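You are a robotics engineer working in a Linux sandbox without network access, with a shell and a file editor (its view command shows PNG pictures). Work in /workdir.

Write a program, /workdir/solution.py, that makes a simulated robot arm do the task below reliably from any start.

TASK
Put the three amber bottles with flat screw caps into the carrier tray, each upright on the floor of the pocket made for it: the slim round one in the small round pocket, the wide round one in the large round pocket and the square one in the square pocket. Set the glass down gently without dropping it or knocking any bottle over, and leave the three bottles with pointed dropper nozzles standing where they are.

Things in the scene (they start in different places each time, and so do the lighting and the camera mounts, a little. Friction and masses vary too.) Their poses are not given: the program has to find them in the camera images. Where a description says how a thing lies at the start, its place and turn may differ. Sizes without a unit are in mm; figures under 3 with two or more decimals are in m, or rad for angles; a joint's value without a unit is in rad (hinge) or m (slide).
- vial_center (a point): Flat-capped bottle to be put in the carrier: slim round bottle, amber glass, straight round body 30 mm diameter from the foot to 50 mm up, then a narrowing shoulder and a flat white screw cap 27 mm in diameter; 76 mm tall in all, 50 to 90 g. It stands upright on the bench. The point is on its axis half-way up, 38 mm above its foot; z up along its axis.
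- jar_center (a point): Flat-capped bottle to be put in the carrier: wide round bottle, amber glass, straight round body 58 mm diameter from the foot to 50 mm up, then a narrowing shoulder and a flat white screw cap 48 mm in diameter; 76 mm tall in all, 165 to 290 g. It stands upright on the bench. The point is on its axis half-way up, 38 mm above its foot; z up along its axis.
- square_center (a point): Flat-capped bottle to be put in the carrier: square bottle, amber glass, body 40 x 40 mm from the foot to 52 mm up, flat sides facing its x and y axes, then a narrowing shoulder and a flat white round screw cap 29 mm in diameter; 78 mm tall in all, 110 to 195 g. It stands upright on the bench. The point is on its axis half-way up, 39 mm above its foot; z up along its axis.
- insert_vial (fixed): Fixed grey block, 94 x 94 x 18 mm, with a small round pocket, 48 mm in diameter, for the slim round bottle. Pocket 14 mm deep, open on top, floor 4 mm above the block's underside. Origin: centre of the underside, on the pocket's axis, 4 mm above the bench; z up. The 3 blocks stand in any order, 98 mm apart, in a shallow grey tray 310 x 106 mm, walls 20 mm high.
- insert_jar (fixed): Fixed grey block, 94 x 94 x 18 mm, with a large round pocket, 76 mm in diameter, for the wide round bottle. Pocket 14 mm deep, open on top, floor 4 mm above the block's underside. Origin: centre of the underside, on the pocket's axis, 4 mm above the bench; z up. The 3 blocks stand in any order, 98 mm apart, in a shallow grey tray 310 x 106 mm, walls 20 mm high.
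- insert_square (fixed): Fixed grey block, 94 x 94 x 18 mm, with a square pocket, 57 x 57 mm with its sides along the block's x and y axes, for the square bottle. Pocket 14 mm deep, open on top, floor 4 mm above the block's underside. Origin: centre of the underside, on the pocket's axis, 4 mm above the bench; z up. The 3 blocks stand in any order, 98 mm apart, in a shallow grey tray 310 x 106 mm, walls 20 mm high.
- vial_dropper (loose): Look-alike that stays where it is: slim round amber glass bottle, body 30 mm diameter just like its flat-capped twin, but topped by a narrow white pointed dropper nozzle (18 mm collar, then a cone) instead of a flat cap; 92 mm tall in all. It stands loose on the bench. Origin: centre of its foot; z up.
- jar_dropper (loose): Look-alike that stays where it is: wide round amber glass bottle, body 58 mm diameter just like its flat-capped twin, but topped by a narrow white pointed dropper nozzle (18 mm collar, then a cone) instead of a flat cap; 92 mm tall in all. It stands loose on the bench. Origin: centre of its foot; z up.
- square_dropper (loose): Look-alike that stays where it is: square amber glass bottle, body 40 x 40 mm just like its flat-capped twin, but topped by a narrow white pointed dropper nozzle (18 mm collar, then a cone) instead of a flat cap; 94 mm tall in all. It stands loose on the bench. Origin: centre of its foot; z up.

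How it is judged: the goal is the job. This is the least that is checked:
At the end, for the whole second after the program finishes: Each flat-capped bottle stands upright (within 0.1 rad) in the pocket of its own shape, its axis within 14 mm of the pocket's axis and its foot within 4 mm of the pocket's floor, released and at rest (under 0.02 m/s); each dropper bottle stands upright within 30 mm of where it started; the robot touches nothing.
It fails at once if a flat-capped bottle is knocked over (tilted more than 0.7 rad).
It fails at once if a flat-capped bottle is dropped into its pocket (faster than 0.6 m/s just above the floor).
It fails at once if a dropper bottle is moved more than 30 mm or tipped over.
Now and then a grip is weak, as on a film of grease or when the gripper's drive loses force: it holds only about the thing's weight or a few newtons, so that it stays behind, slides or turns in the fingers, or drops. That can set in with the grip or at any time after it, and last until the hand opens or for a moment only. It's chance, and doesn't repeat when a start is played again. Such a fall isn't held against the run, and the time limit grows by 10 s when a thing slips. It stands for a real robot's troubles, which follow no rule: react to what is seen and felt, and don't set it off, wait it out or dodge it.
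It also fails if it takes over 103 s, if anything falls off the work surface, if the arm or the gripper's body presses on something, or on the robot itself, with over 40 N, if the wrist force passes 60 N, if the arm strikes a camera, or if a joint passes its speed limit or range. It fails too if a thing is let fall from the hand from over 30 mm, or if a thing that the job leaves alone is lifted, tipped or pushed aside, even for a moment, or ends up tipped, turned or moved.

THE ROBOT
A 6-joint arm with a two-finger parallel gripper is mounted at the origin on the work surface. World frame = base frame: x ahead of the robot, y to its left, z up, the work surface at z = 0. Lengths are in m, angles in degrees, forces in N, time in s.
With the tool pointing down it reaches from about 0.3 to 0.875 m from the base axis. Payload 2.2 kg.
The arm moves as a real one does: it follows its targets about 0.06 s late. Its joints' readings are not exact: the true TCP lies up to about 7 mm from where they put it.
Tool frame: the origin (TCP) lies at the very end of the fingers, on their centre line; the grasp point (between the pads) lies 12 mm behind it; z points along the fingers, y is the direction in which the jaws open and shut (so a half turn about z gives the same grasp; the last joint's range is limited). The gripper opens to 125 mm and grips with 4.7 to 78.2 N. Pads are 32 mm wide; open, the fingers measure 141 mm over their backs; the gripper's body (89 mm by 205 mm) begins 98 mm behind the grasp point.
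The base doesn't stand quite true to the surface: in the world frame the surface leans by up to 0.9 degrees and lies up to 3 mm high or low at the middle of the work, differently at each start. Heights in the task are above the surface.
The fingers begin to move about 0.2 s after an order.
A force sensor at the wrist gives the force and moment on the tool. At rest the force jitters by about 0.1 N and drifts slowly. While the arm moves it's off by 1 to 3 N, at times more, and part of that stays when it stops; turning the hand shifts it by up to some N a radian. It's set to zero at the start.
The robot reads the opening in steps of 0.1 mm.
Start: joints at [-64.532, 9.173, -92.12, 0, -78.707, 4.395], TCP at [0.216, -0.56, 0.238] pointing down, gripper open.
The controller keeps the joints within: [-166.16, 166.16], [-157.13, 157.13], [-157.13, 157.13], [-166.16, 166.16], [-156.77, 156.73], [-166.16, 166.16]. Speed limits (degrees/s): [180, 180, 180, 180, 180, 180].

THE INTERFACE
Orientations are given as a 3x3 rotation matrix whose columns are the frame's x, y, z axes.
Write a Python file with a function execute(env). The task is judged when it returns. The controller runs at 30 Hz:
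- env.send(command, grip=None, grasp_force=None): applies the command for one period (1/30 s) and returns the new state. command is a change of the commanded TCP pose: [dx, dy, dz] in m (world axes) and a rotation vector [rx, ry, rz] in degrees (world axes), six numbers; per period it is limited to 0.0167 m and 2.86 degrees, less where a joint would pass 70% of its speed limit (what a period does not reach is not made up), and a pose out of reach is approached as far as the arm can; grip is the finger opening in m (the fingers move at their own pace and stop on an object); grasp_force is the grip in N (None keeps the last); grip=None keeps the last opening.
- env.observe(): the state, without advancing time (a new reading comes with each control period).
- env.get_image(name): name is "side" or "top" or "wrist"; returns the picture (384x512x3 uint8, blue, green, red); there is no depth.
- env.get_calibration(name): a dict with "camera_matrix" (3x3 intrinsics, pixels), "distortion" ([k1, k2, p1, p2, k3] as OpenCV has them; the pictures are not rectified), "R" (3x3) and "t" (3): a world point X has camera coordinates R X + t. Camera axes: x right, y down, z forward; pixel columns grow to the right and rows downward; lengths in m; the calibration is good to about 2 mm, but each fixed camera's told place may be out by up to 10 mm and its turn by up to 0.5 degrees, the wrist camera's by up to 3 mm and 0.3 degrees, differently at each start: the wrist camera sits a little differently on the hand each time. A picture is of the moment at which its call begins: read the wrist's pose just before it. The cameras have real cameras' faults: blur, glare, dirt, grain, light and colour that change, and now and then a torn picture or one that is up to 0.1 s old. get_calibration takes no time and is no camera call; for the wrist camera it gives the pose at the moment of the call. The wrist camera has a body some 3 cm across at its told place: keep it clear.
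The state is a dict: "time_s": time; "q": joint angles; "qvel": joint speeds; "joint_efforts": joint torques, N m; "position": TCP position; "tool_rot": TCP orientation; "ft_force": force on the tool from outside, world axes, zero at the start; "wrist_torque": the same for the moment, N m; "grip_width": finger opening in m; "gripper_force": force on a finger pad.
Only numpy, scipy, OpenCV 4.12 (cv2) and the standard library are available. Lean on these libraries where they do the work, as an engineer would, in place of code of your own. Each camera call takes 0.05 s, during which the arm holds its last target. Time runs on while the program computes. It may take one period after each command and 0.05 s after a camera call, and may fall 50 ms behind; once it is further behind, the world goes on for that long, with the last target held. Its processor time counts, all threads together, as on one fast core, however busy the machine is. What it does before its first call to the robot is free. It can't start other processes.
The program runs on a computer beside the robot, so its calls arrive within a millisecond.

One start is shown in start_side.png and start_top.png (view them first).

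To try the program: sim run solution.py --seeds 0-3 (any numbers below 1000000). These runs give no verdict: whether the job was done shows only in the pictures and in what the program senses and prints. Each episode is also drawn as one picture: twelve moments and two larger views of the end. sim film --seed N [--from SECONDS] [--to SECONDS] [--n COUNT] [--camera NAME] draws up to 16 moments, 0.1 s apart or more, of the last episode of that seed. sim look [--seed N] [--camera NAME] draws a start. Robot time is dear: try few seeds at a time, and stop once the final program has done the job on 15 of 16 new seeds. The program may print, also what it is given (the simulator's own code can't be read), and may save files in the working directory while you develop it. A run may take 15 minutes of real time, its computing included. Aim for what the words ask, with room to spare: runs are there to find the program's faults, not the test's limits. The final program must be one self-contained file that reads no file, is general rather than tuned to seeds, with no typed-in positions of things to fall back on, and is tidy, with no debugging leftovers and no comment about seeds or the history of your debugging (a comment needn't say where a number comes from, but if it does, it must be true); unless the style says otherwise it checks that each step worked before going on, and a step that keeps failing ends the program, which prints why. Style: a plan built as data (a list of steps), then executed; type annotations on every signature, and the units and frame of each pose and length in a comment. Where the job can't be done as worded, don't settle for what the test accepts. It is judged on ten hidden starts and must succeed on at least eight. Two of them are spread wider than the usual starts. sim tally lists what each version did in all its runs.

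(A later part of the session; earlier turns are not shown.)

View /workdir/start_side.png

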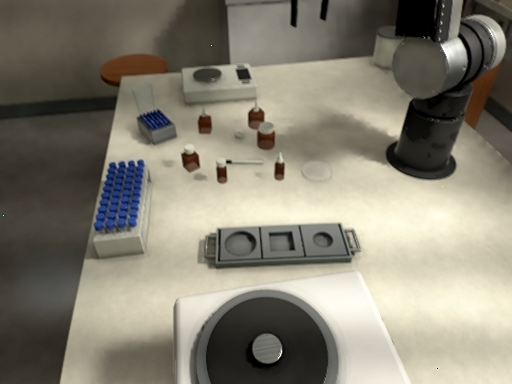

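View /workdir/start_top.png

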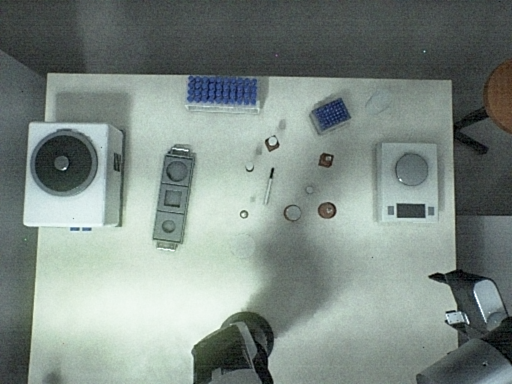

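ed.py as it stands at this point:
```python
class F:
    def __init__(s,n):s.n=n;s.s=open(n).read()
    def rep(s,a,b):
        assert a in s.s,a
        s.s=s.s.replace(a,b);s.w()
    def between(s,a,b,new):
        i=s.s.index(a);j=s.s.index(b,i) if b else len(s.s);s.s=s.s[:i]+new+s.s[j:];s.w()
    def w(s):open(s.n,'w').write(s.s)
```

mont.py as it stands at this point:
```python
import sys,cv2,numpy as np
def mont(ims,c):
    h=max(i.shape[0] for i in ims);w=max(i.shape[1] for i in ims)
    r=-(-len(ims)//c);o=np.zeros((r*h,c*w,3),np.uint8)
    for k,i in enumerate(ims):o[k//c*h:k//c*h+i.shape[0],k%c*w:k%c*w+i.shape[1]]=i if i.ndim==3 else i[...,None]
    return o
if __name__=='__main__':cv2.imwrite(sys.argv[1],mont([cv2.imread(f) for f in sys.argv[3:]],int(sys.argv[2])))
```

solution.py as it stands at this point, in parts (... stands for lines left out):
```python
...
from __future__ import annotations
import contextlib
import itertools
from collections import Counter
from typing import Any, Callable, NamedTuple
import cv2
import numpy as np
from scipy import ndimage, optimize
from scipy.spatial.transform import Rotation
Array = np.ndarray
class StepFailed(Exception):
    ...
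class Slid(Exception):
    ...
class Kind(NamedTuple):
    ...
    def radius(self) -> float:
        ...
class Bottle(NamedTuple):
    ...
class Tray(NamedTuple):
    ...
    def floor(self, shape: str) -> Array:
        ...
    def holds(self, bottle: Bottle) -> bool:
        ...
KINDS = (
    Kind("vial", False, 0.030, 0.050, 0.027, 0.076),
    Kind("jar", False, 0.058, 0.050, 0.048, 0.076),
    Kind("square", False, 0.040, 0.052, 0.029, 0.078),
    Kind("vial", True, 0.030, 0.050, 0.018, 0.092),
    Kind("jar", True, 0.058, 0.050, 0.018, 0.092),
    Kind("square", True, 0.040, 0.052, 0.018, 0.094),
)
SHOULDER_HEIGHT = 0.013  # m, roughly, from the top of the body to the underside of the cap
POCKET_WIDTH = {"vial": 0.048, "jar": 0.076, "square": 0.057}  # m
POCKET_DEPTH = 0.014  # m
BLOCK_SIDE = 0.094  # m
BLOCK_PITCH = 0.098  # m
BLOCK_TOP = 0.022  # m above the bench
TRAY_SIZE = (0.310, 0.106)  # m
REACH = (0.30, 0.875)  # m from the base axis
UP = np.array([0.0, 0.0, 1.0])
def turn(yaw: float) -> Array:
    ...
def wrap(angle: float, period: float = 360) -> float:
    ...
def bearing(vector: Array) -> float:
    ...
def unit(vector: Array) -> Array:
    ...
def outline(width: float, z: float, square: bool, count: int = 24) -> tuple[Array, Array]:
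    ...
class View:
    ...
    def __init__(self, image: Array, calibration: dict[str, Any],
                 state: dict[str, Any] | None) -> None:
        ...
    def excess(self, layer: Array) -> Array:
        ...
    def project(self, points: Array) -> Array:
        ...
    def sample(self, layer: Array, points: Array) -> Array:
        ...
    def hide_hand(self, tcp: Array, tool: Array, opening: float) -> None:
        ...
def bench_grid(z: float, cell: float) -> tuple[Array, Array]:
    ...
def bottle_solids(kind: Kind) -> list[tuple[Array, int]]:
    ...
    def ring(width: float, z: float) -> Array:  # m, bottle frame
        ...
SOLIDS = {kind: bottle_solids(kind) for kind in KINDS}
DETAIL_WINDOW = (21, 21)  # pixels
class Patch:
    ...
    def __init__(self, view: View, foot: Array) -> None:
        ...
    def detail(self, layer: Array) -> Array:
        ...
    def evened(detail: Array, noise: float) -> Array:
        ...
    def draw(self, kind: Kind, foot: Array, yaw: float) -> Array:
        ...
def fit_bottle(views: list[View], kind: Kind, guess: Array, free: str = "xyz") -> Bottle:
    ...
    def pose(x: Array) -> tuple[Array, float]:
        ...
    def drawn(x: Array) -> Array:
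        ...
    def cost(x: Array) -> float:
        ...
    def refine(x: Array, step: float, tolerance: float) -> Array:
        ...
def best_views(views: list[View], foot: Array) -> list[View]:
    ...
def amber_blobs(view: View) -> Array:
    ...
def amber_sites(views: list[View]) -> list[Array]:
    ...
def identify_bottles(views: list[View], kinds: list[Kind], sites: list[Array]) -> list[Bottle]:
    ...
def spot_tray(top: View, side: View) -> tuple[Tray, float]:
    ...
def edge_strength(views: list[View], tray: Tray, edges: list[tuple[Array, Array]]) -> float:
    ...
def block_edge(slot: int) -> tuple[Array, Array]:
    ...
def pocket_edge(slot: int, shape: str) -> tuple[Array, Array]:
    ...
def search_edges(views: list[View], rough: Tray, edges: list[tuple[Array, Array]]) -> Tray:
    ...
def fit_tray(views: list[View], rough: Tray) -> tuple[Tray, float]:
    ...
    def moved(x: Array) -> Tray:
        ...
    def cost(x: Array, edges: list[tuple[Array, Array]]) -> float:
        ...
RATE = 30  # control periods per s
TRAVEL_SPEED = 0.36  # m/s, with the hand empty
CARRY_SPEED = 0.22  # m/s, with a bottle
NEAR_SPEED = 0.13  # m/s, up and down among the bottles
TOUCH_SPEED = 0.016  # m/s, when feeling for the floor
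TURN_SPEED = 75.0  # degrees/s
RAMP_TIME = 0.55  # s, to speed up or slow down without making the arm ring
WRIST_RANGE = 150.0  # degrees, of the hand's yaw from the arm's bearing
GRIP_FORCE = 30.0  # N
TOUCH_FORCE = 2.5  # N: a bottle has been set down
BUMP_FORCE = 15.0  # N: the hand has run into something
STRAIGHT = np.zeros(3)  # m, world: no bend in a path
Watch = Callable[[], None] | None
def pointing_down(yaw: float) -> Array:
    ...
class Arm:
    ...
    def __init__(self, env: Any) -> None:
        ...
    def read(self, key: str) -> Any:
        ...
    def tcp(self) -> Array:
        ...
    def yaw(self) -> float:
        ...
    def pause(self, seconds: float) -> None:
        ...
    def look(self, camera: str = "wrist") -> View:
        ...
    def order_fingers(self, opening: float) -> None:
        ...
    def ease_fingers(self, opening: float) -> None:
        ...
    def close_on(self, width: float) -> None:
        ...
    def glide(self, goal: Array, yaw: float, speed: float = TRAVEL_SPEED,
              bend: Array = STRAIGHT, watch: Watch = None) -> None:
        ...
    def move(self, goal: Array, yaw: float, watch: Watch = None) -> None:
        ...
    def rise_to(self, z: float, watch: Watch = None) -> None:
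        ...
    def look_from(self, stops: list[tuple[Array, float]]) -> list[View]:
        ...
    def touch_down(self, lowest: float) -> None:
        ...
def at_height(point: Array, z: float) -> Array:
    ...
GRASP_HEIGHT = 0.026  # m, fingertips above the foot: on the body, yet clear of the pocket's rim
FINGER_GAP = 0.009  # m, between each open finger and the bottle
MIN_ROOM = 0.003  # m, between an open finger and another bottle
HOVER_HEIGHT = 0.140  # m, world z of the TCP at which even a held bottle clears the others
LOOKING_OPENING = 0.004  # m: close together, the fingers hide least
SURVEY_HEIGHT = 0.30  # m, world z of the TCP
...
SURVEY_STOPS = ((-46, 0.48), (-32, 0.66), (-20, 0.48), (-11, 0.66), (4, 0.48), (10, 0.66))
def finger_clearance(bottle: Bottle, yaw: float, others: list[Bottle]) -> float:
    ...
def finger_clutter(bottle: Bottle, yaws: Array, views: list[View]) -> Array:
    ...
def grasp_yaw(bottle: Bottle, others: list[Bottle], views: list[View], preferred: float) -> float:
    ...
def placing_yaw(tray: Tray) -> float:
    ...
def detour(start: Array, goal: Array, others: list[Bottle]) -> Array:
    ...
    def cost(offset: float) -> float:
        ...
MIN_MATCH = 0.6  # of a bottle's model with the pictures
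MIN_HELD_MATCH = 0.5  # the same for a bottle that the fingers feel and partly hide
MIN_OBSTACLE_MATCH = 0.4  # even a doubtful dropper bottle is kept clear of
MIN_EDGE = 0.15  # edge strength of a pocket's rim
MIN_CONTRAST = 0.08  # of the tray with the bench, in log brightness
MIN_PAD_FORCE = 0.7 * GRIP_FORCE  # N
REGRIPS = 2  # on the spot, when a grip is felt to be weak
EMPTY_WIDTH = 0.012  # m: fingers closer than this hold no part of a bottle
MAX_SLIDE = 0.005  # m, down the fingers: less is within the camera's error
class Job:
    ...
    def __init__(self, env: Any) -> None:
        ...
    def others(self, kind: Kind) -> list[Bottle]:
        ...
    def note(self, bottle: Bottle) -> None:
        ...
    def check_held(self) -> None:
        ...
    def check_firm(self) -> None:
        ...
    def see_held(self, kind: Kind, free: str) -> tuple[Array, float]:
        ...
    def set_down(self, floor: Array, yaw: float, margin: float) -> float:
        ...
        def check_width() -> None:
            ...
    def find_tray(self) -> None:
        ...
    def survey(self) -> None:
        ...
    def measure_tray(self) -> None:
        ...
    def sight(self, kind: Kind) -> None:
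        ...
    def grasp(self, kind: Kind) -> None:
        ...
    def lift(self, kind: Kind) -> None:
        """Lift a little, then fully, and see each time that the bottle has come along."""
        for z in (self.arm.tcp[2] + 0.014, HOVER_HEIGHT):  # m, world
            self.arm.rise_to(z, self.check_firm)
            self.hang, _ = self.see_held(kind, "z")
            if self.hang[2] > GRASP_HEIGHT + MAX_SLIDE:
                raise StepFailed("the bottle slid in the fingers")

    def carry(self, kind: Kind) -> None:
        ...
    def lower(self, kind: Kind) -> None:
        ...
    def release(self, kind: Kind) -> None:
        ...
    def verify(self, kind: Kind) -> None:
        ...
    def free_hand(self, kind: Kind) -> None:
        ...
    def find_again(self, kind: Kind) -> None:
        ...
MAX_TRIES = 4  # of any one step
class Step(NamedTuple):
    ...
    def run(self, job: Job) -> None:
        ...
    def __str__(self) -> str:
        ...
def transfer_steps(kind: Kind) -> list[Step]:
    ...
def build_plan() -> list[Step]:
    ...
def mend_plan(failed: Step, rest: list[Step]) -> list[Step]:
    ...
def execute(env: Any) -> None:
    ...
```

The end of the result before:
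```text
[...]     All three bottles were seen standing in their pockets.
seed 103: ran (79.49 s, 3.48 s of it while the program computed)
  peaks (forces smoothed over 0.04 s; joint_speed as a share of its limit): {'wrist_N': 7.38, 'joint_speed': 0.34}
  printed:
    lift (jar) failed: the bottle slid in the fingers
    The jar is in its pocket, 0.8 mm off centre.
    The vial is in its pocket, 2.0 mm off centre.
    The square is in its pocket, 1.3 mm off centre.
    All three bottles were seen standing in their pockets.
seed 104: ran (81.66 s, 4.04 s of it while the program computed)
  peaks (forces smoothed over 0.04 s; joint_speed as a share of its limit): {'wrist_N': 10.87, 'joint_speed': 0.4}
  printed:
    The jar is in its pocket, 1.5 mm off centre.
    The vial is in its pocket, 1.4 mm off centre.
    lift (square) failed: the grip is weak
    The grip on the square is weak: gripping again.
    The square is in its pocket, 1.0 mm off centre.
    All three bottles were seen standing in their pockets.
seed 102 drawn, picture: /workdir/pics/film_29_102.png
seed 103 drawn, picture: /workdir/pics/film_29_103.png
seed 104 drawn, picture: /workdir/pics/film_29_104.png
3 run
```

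```bash
cd /workdir; python3 - <<'E'
from ed import F
f=F('part2.py')
f.rep('''        for z in (self.arm.tcp[2] + 0.014''','''        gripped, _ = self.see_held(kind, "z")  # m, tool frame
        for z in (self.arm.tcp[2] + 0.014''')
f.rep("if self.hang[2] > GRASP_HEIGHT + MAX_SLIDE:","if self.hang[2] - gripped[2] > MAX_SLIDE:")
E
cat part1.py part2.py > solution.py; sim run solution.py --seeds 200-207
```

```text
seed 200: ran (71.39 s, 3.56 s of it while the program computed)
  peaks (forces smoothed over 0.04 s; joint_speed as a share of its limit): {'wrist_N': 7.95, 'joint_speed': 0.59}
  printed:
    The jar is in its pocket, 1.1 mm off centre.
    The grip on the vial is weak: gripping again.
    The vial is in its pocket, 1.9 mm off centre.
    The square is in its pocket, 0.9 mm off centre.
    All three bottles were seen standing in their pockets.
seed 201: ran (77.49 s, 3.21 s of it while the program computed)
  peaks (forces smoothed over 0.04 s; joint_speed as a share of its limit): {'wrist_N': 11.91, 'joint_speed': 0.36}
  printed:
    lift (jar) failed: the bottle slid in the fingers
    The jar is in its pocket, 0.5 mm off centre.
    The vial is in its pocket, 1.6 mm off centre.
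    The square is in its pocket, 1.8 mm off centre.
    All three bottles were seen standing in their pockets.
seed 202: ran (74.04 s, 3.71 s of it while the program computed)
  peaks (forces smoothed over 0.04 s; joint_speed as a share of its limit): {'wrist_N': 8.49, 'joint_speed': 0.34}
  printed:
    The jar is in its pocket, 1.9 mm off centre.
    The vial is in its pocket, 2.1 mm off centre.
    The square is in its pocket, 1.2 mm off centre.
    All three bottles were seen standing in their pockets.
seed 203: ran (70.4 s, 3.13 s of it while the program computed)
  peaks (forces smoothed over 0.04 s; joint_speed as a share of its limit): {'wrist_N': 12.06, 'joint_speed': 0.34}
  printed:
    The jar is in its pocket, 0.9 mm off centre.
    The vial is in its pocket, 0.6 mm off centre.
    The square is in its pocket, 2.3 mm off centre.
    All three bottles were seen standing in their pockets.
seed 204: ran (84.73 s, 3.14 s of it while the program computed)
  peaks (forces smoothed over 0.04 s; joint_speed as a share of its limit): {'wrist_N': 12.13, 'joint_speed': 0.42}
  printed:
    lift (jar) failed: the grip is weak
    The jar is in its pocket, 1.6 mm off centre.
    The vial is in its pocket, 1.1 mm off centre.
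    The square is in its pocket, 1.3 mm off centre.
    All three bottles were seen standing in their pockets.
seed 205: ran (70.12 s, 2.95 s of it while the program computed)
  peaks (forces smoothed over 0.04 s; joint_speed as a share of its limit): {'wrist_N': 11.69, 'joint_speed': 0.34}
  printed:
    The jar is in its pocket, 0.9 mm off centre.
    The vial is in its pocket, 2.5 mm off centre.
    The square is in its pocket, 2.2 mm off centre.
    All three bottles were seen standing in their pockets.
seed 206: ran (70.12 s, 3.12 s of it while the program computed)
  peaks (forces smoothed over 0.04 s; joint_speed as a share of its limit): {'wrist_N': 9.2, 'joint_speed': 0.41}
  printed:
    The jar is in its pocket, 1.0 mm off centre.
    The vial is in its pocket, 1.0 mm off centre.
    The square is in its pocket, 1.0 mm off centre.
    All three bottles were seen standing in their pockets.
seed 207: ran (71.67 s, 5.1 s of it while the program computed)
  peaks (forces smoothed over 0.04 s; joint_speed as a share of its limit): {'wrist_N': 8.39, 'joint_speed': 0.49}
  printed:
    The jar is in its pocket, 1.7 mm off centre.
    The vial is in its pocket, 1.2 mm off centre.
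    The square is in its pocket, 2.1 mm off centre.
    All three bottles were seen standing in their pockets.
seed 200 drawn, picture: /workdir/pics/film_37_200.png
seed 201 drawn, picture: /workdir/pics/film_37_201.png
seed 202 drawn, picture: /workdir/pics/film_37_202.png
seed 203 drawn, picture: /workdir/pics/film_37_203.png
seed 204 drawn, picture: /workdir/pics/film_37_204.png
seed 205 drawn, picture: /workdir/pics/film_37_205.png
seed 206 drawn, picture: /workdir/pics/film_37_206.png
seed 207 drawn, picture: /workdir/pics/film_37_207.png
8 run
```

```bash
cd /workdir; sim run solution.py --seeds 208-215 | grep -v drawn; sim tally; python3 - <<'E'
import glob,cv2
from mont import mont
ims=[]
for s in range(200,216):
    i=cv2.imread(sorted(glob.glob(f'pics/film_*_{s}.png'))[-1]);a=i[745:1025,0:600];b=i[755:1000,720:1060]
    b=cv2.resize(b,(389,280));o=cv2.hconcat([a,b]);cv2.putText(o,str(s),(5,22),0,.8,(0,255,255),2);ims.append(o)
cv2.imwrite('m1.png',mont(ims[:8],2));cv2.imwrite('m2.png',mont(ims[8:],2))
E
```

View /workdir/m1.png

View /workdir/m2.png

```text
seed 208: ran (73.64 s, 5.41 s of it while the program computed)
  peaks (forces smoothed over 0.04 s; joint_speed as a share of its limit): {'wrist_N': 13.37, 'joint_speed': 0.36}
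  printed:
    The jar is in its pocket, 1.2 mm off centre.
    The vial is in its pocket, 1.8 mm off centre.
    The square is in its pocket, 1.3 mm off centre.
    All three bottles were seen standing in their pockets.
seed 209: ran (72.18 s, 3.67 s of it while the program computed)
  peaks (forces smoothed over 0.04 s; joint_speed as a share of its limit): {'wrist_N': 9.04, 'joint_speed': 0.36}
  printed:
    The jar is in its pocket, 1.3 mm off centre.
    The vial is in its pocket, 0.7 mm off centre.
    The square is in its pocket, 2.2 mm off centre.
    All three bottles were seen standing in their pockets.
seed 210: ran (80.84 s, 3.24 s of it while the program computed)
  peaks (forces smoothed over 0.04 s; joint_speed as a share of its limit): {'wrist_N': 12.26, 'joint_speed': 0.33}
  printed:
    The jar is in its pocket, 0.2 mm off centre.
    The vial is in its pocket, 1.2 mm off centre.
    lift (square) failed: the grip is weak
    The square is in its pocket, 2.1 mm off centre.
    All three bottles were seen standing in their pockets.
seed 211: ran (70.69 s, 3.69 s of it while the program computed)
  peaks (forces smoothed over 0.04 s; joint_speed as a share of its limit): {'wrist_N': 11.9, 'joint_speed': 0.35}
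  printed:
    The jar is in its pocket, 0.5 mm off centre.
    The vial is in its pocket, 0.8 mm off centre.
    The square is in its pocket, 1.8 mm off centre.
    All three bottles were seen standing in their pockets.
seed 212: ran (72.96 s, 3.42 s of it while the program computed)
  peaks (forces smoothed over 0.04 s; joint_speed as a share of its limit): {'wrist_N': 8.77, 'joint_speed': 0.32}
  printed:
    The jar is in its pocket, 1.4 mm off centre.
    The vial is in its pocket, 1.6 mm off centre.
    The square is in its pocket, 1.6 mm off centre.
    All three bottles were seen standing in their pockets.
seed 213: ran (76.06 s, 3.26 s of it while the program computed)
  peaks (forces smoothed over 0.04 s; joint_speed as a share of its limit): {'wrist_N': 9.44, 'joint_speed': 0.55}
  printed:
    The jar is in its pocket, 1.8 mm off centre.
    lift (vial) failed: the grip is weak
    The vial is in its pocket, 0.8 mm off centre.
    The square is in its pocket, 2.0 mm off centre.
    All three bottles were seen standing in their pockets.
seed 214: stopped at 113.01 s: out of time (113.01 s, 5.79 s of it while the program computed)
  peaks (forces smoothed over 0.04 s; joint_speed as a share of its limit): {'wrist_N': 14.35, 'joint_speed': 0.33}
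  printed:
    The jar is in its pocket, 1.1 mm off centre.
    lift (vial) failed: no upright bottle is seen in the fingers
    lift (vial) failed: no upright bottle is seen in the fingers
    lift (vial) failed: the grip is weak
    The vial is in its pocket, 0.8 mm off centre.
seed 215: ran (79.22 s, 4.32 s of it while the program computed)
  peaks (forces smoothed over 0.04 s; joint_speed as a share of its limit): {'wrist_N': 14.06, 'joint_speed': 0.36}
  printed:
    The jar is in its pocket, 0.4 mm off centre.
    The vial is in its pocket, 1.6 mm off centre.
    lift (square) failed: the grip is weak
    The square is in its pocket, 1.1 mm off centre.
    All three bottles were seen standing in their pockets.
8 run
version 1, p0.py: 1 runs, on seeds 0; peak wrist force 0 N, highest fall 0 mm, largest shift of a thing to be left alone 0 mm
version 2, p1.py: 3 runs, on seeds 0,4,9; peak wrist force 3 N, highest fall 0 mm, largest shift of a thing to be left alone 0 mm
version 3, dev.py: 2 runs, on seeds 0-1; peak wrist force 10 N, highest fall 0 mm, largest shift of a thing to be left alone 0 mm
version 4, dev.py: 4 runs, on seeds 0-3; peak wrist force 15 N, highest fall 0 mm, largest shift of a thing to be left alone 0 mm
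version 5, dev.py: 6 runs, on seeds 4-9; peak wrist force 13 N, highest fall 0 mm, largest shift of a thing to be left alone 0 mm
version 6, dev.py: 1 runs, on seeds 3; peak wrist force 9 N, highest fall 0 mm, largest shift of a thing to be left alone 0 mm
version 7, solution.py: 6 runs, on seeds 100-105; peak wrist force 12 N, highest fall 0 mm, largest shift of a thing to be left alone 0 mm
version 8, dev.py: 3 runs, on seeds 102-104; peak wrist force 15 N, highest fall 0 mm, largest shift of a thing to be left alone 0 mm
version 9, solution.py: 3 runs, on seeds 102-104; peak wrist force 12 N, highest fall 0 mm, largest shift of a thing to be left alone 0 mm
version 10, solution.py as it stands: 16 runs, on seeds 200-215; peak wrist force 14 N, highest fall 0 mm, largest shift of a thing to be left alone 0 mm
```

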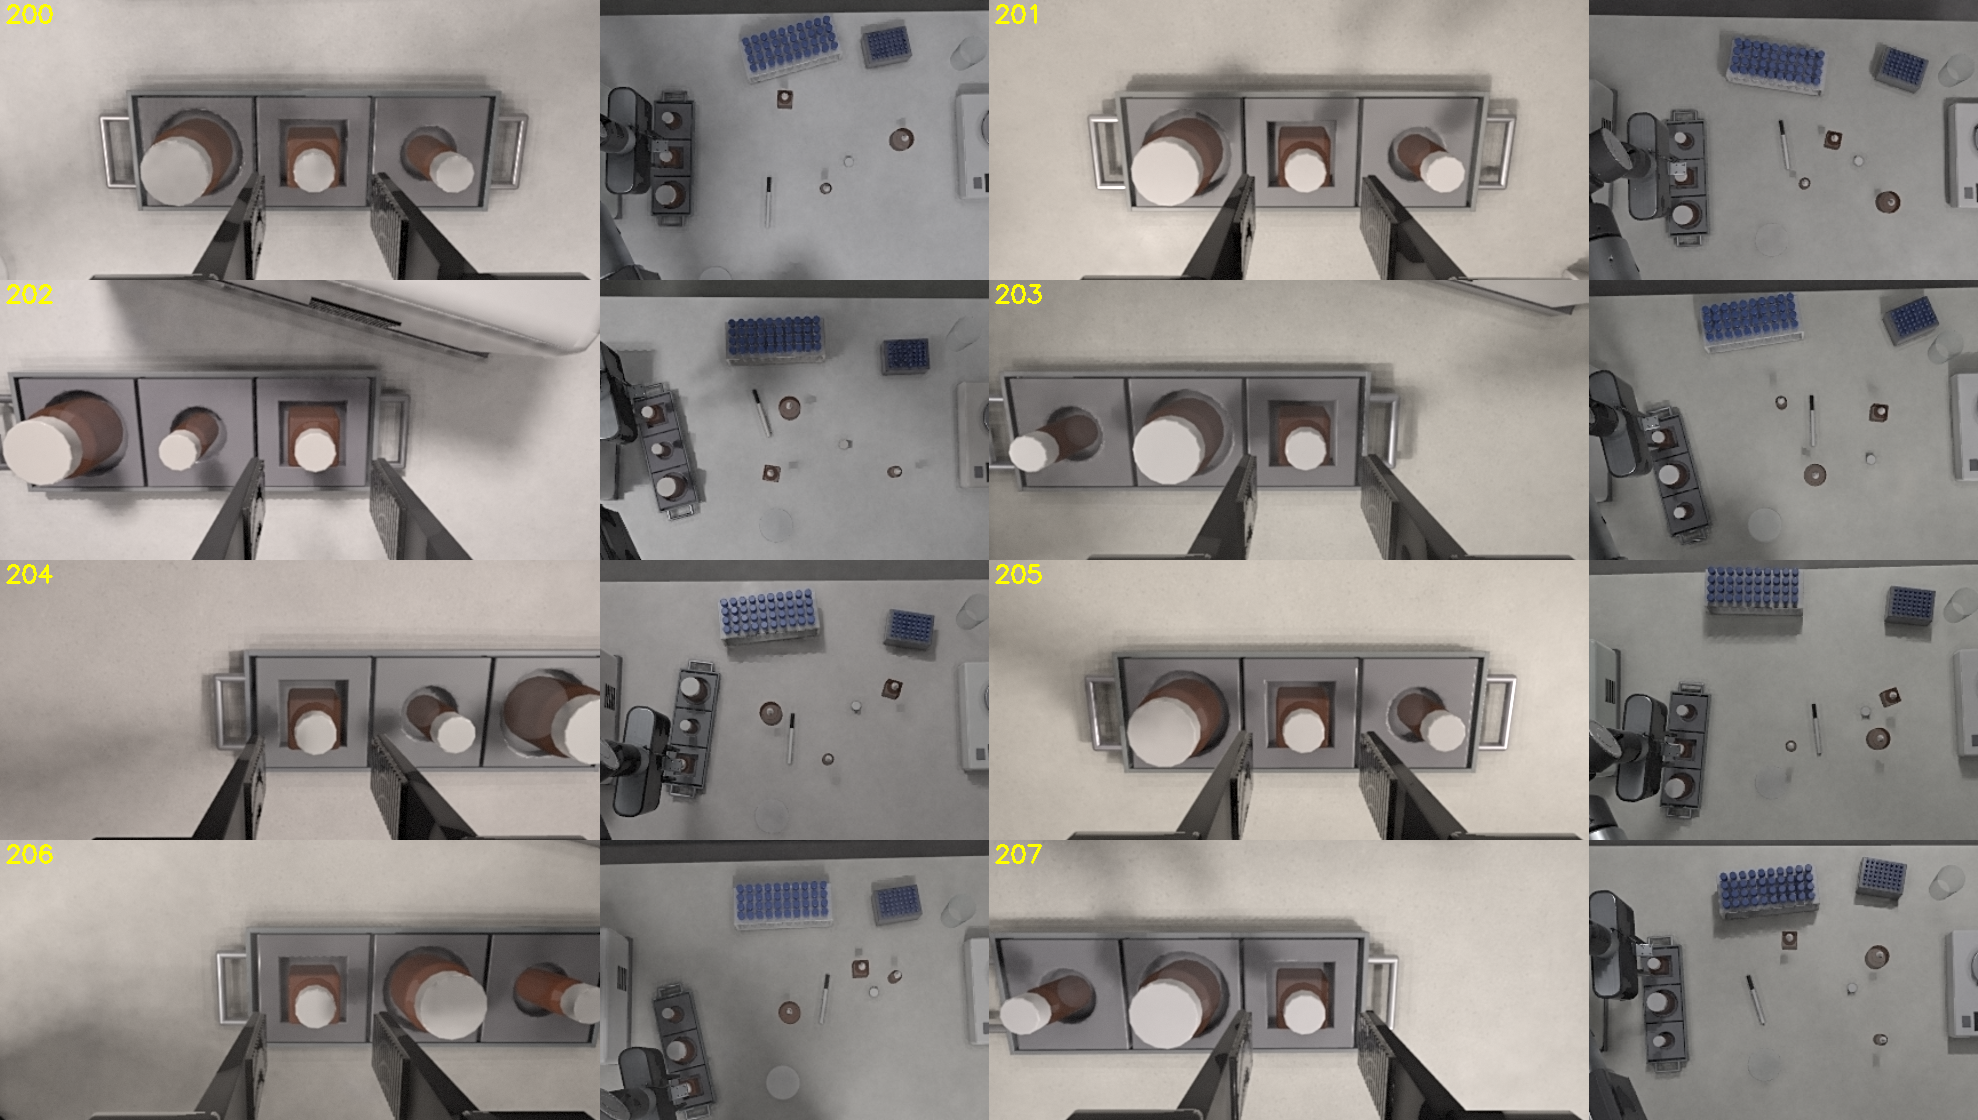

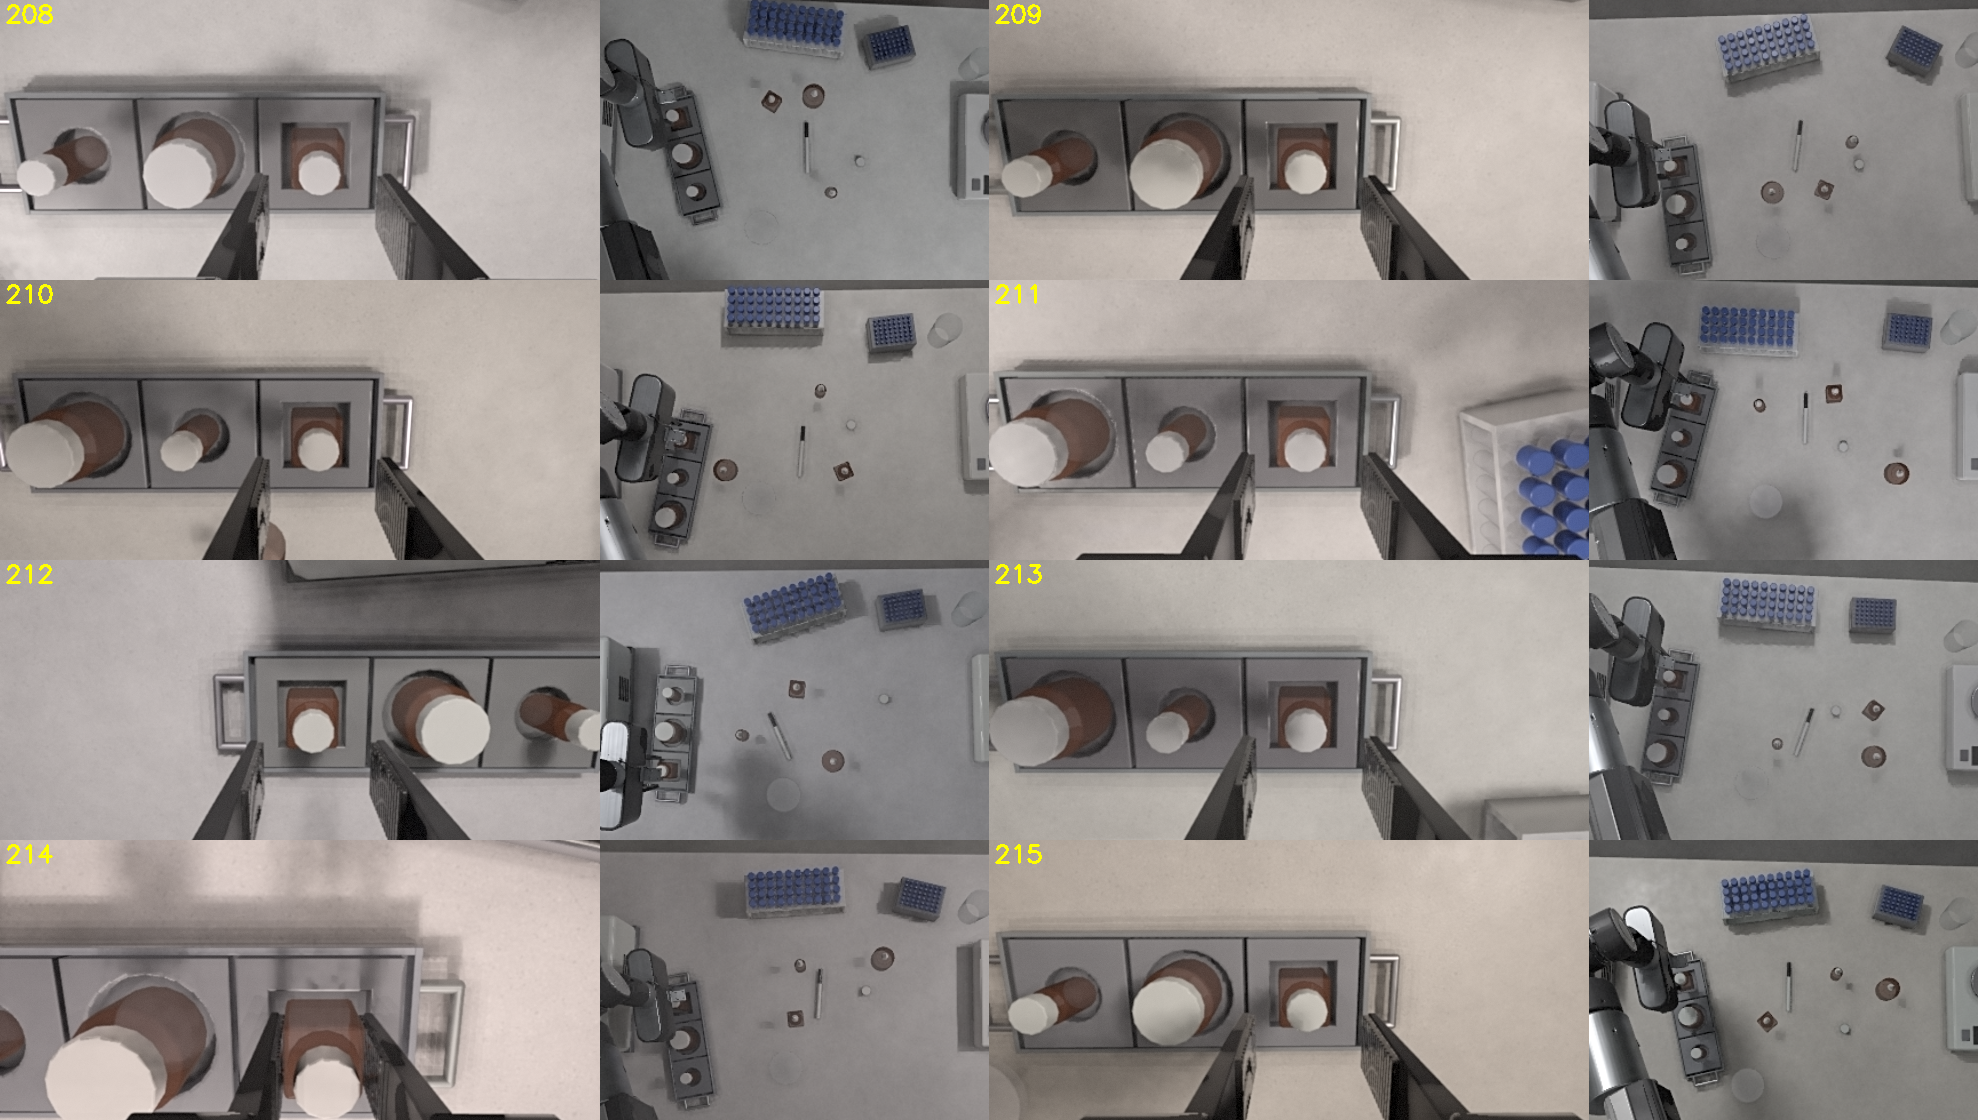

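```bash
cd /workdir; p=$(sim film --seed 214 --from 39 --to 69 --n 16 --camera wrist | grep -o '/workdir/\S*png' | tail -1); cp $p m1.png; python3 - <<'E'
import ast
s=open('solution.py').read();t=ast.parse(s)
print('lines',s.count('\n'),'unannotated',[f.name for f in ast.walk(t) if isinstance(f,ast.FunctionDef) and (f.returns is None or any(a.annotation is None and a.arg!='self' for a in f.args.args))])
E
grep -nE "seed|open\(|pickle|debug" solution.py; grep -n "print(" solution.py
```

View /workdir/m1.png

```text
lines 905 unannotated []
667:            print(f"The {bottle.kind.shape} is in its pocket, {1000 * error:.1f} mm off centre.")
764:                print(f"The grip on the {kind.shape} is weak: gripping again.")
896:            print(f"{step} failed: {reason}")
899:                print(f"Stopping: {step} has failed {MAX_TRIES} times.")
905:    print("All three bottles were seen standing in their pockets.")
```

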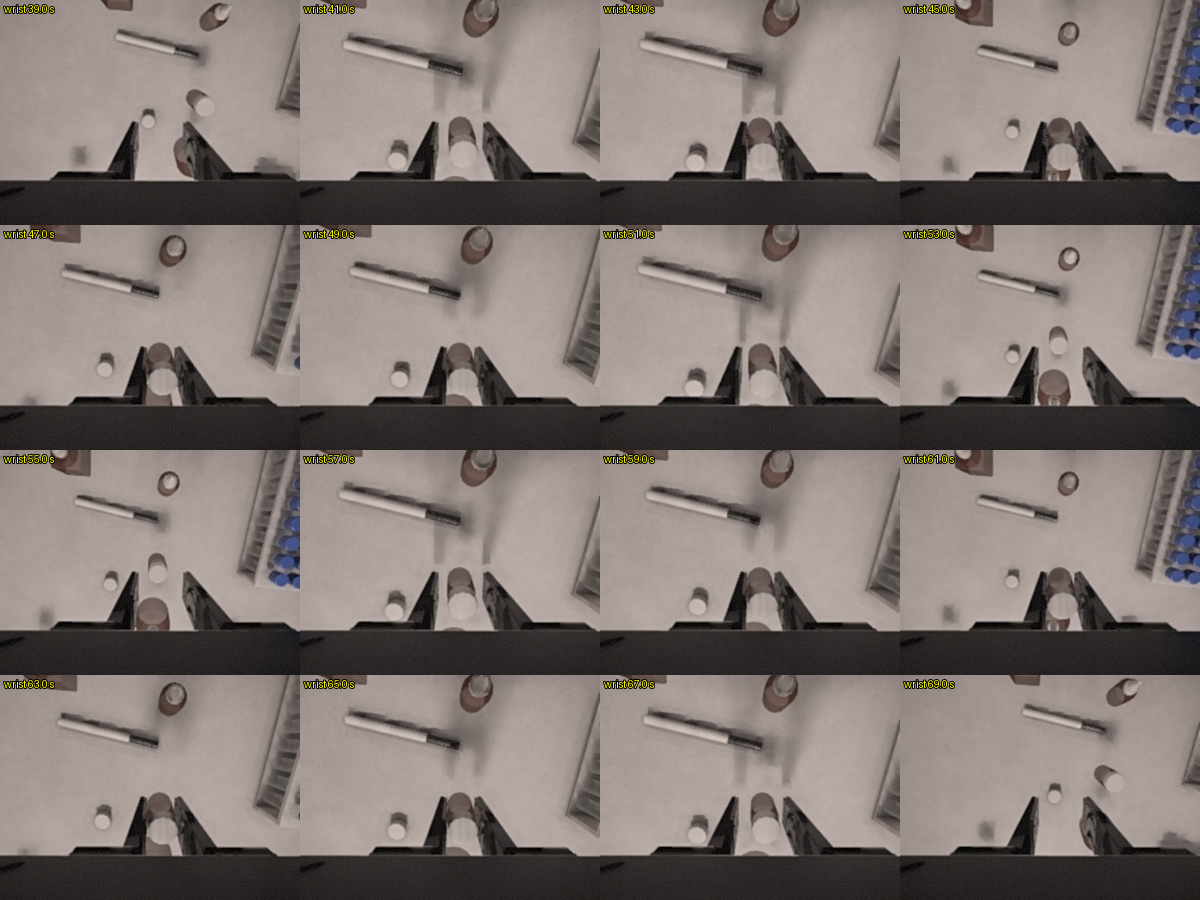

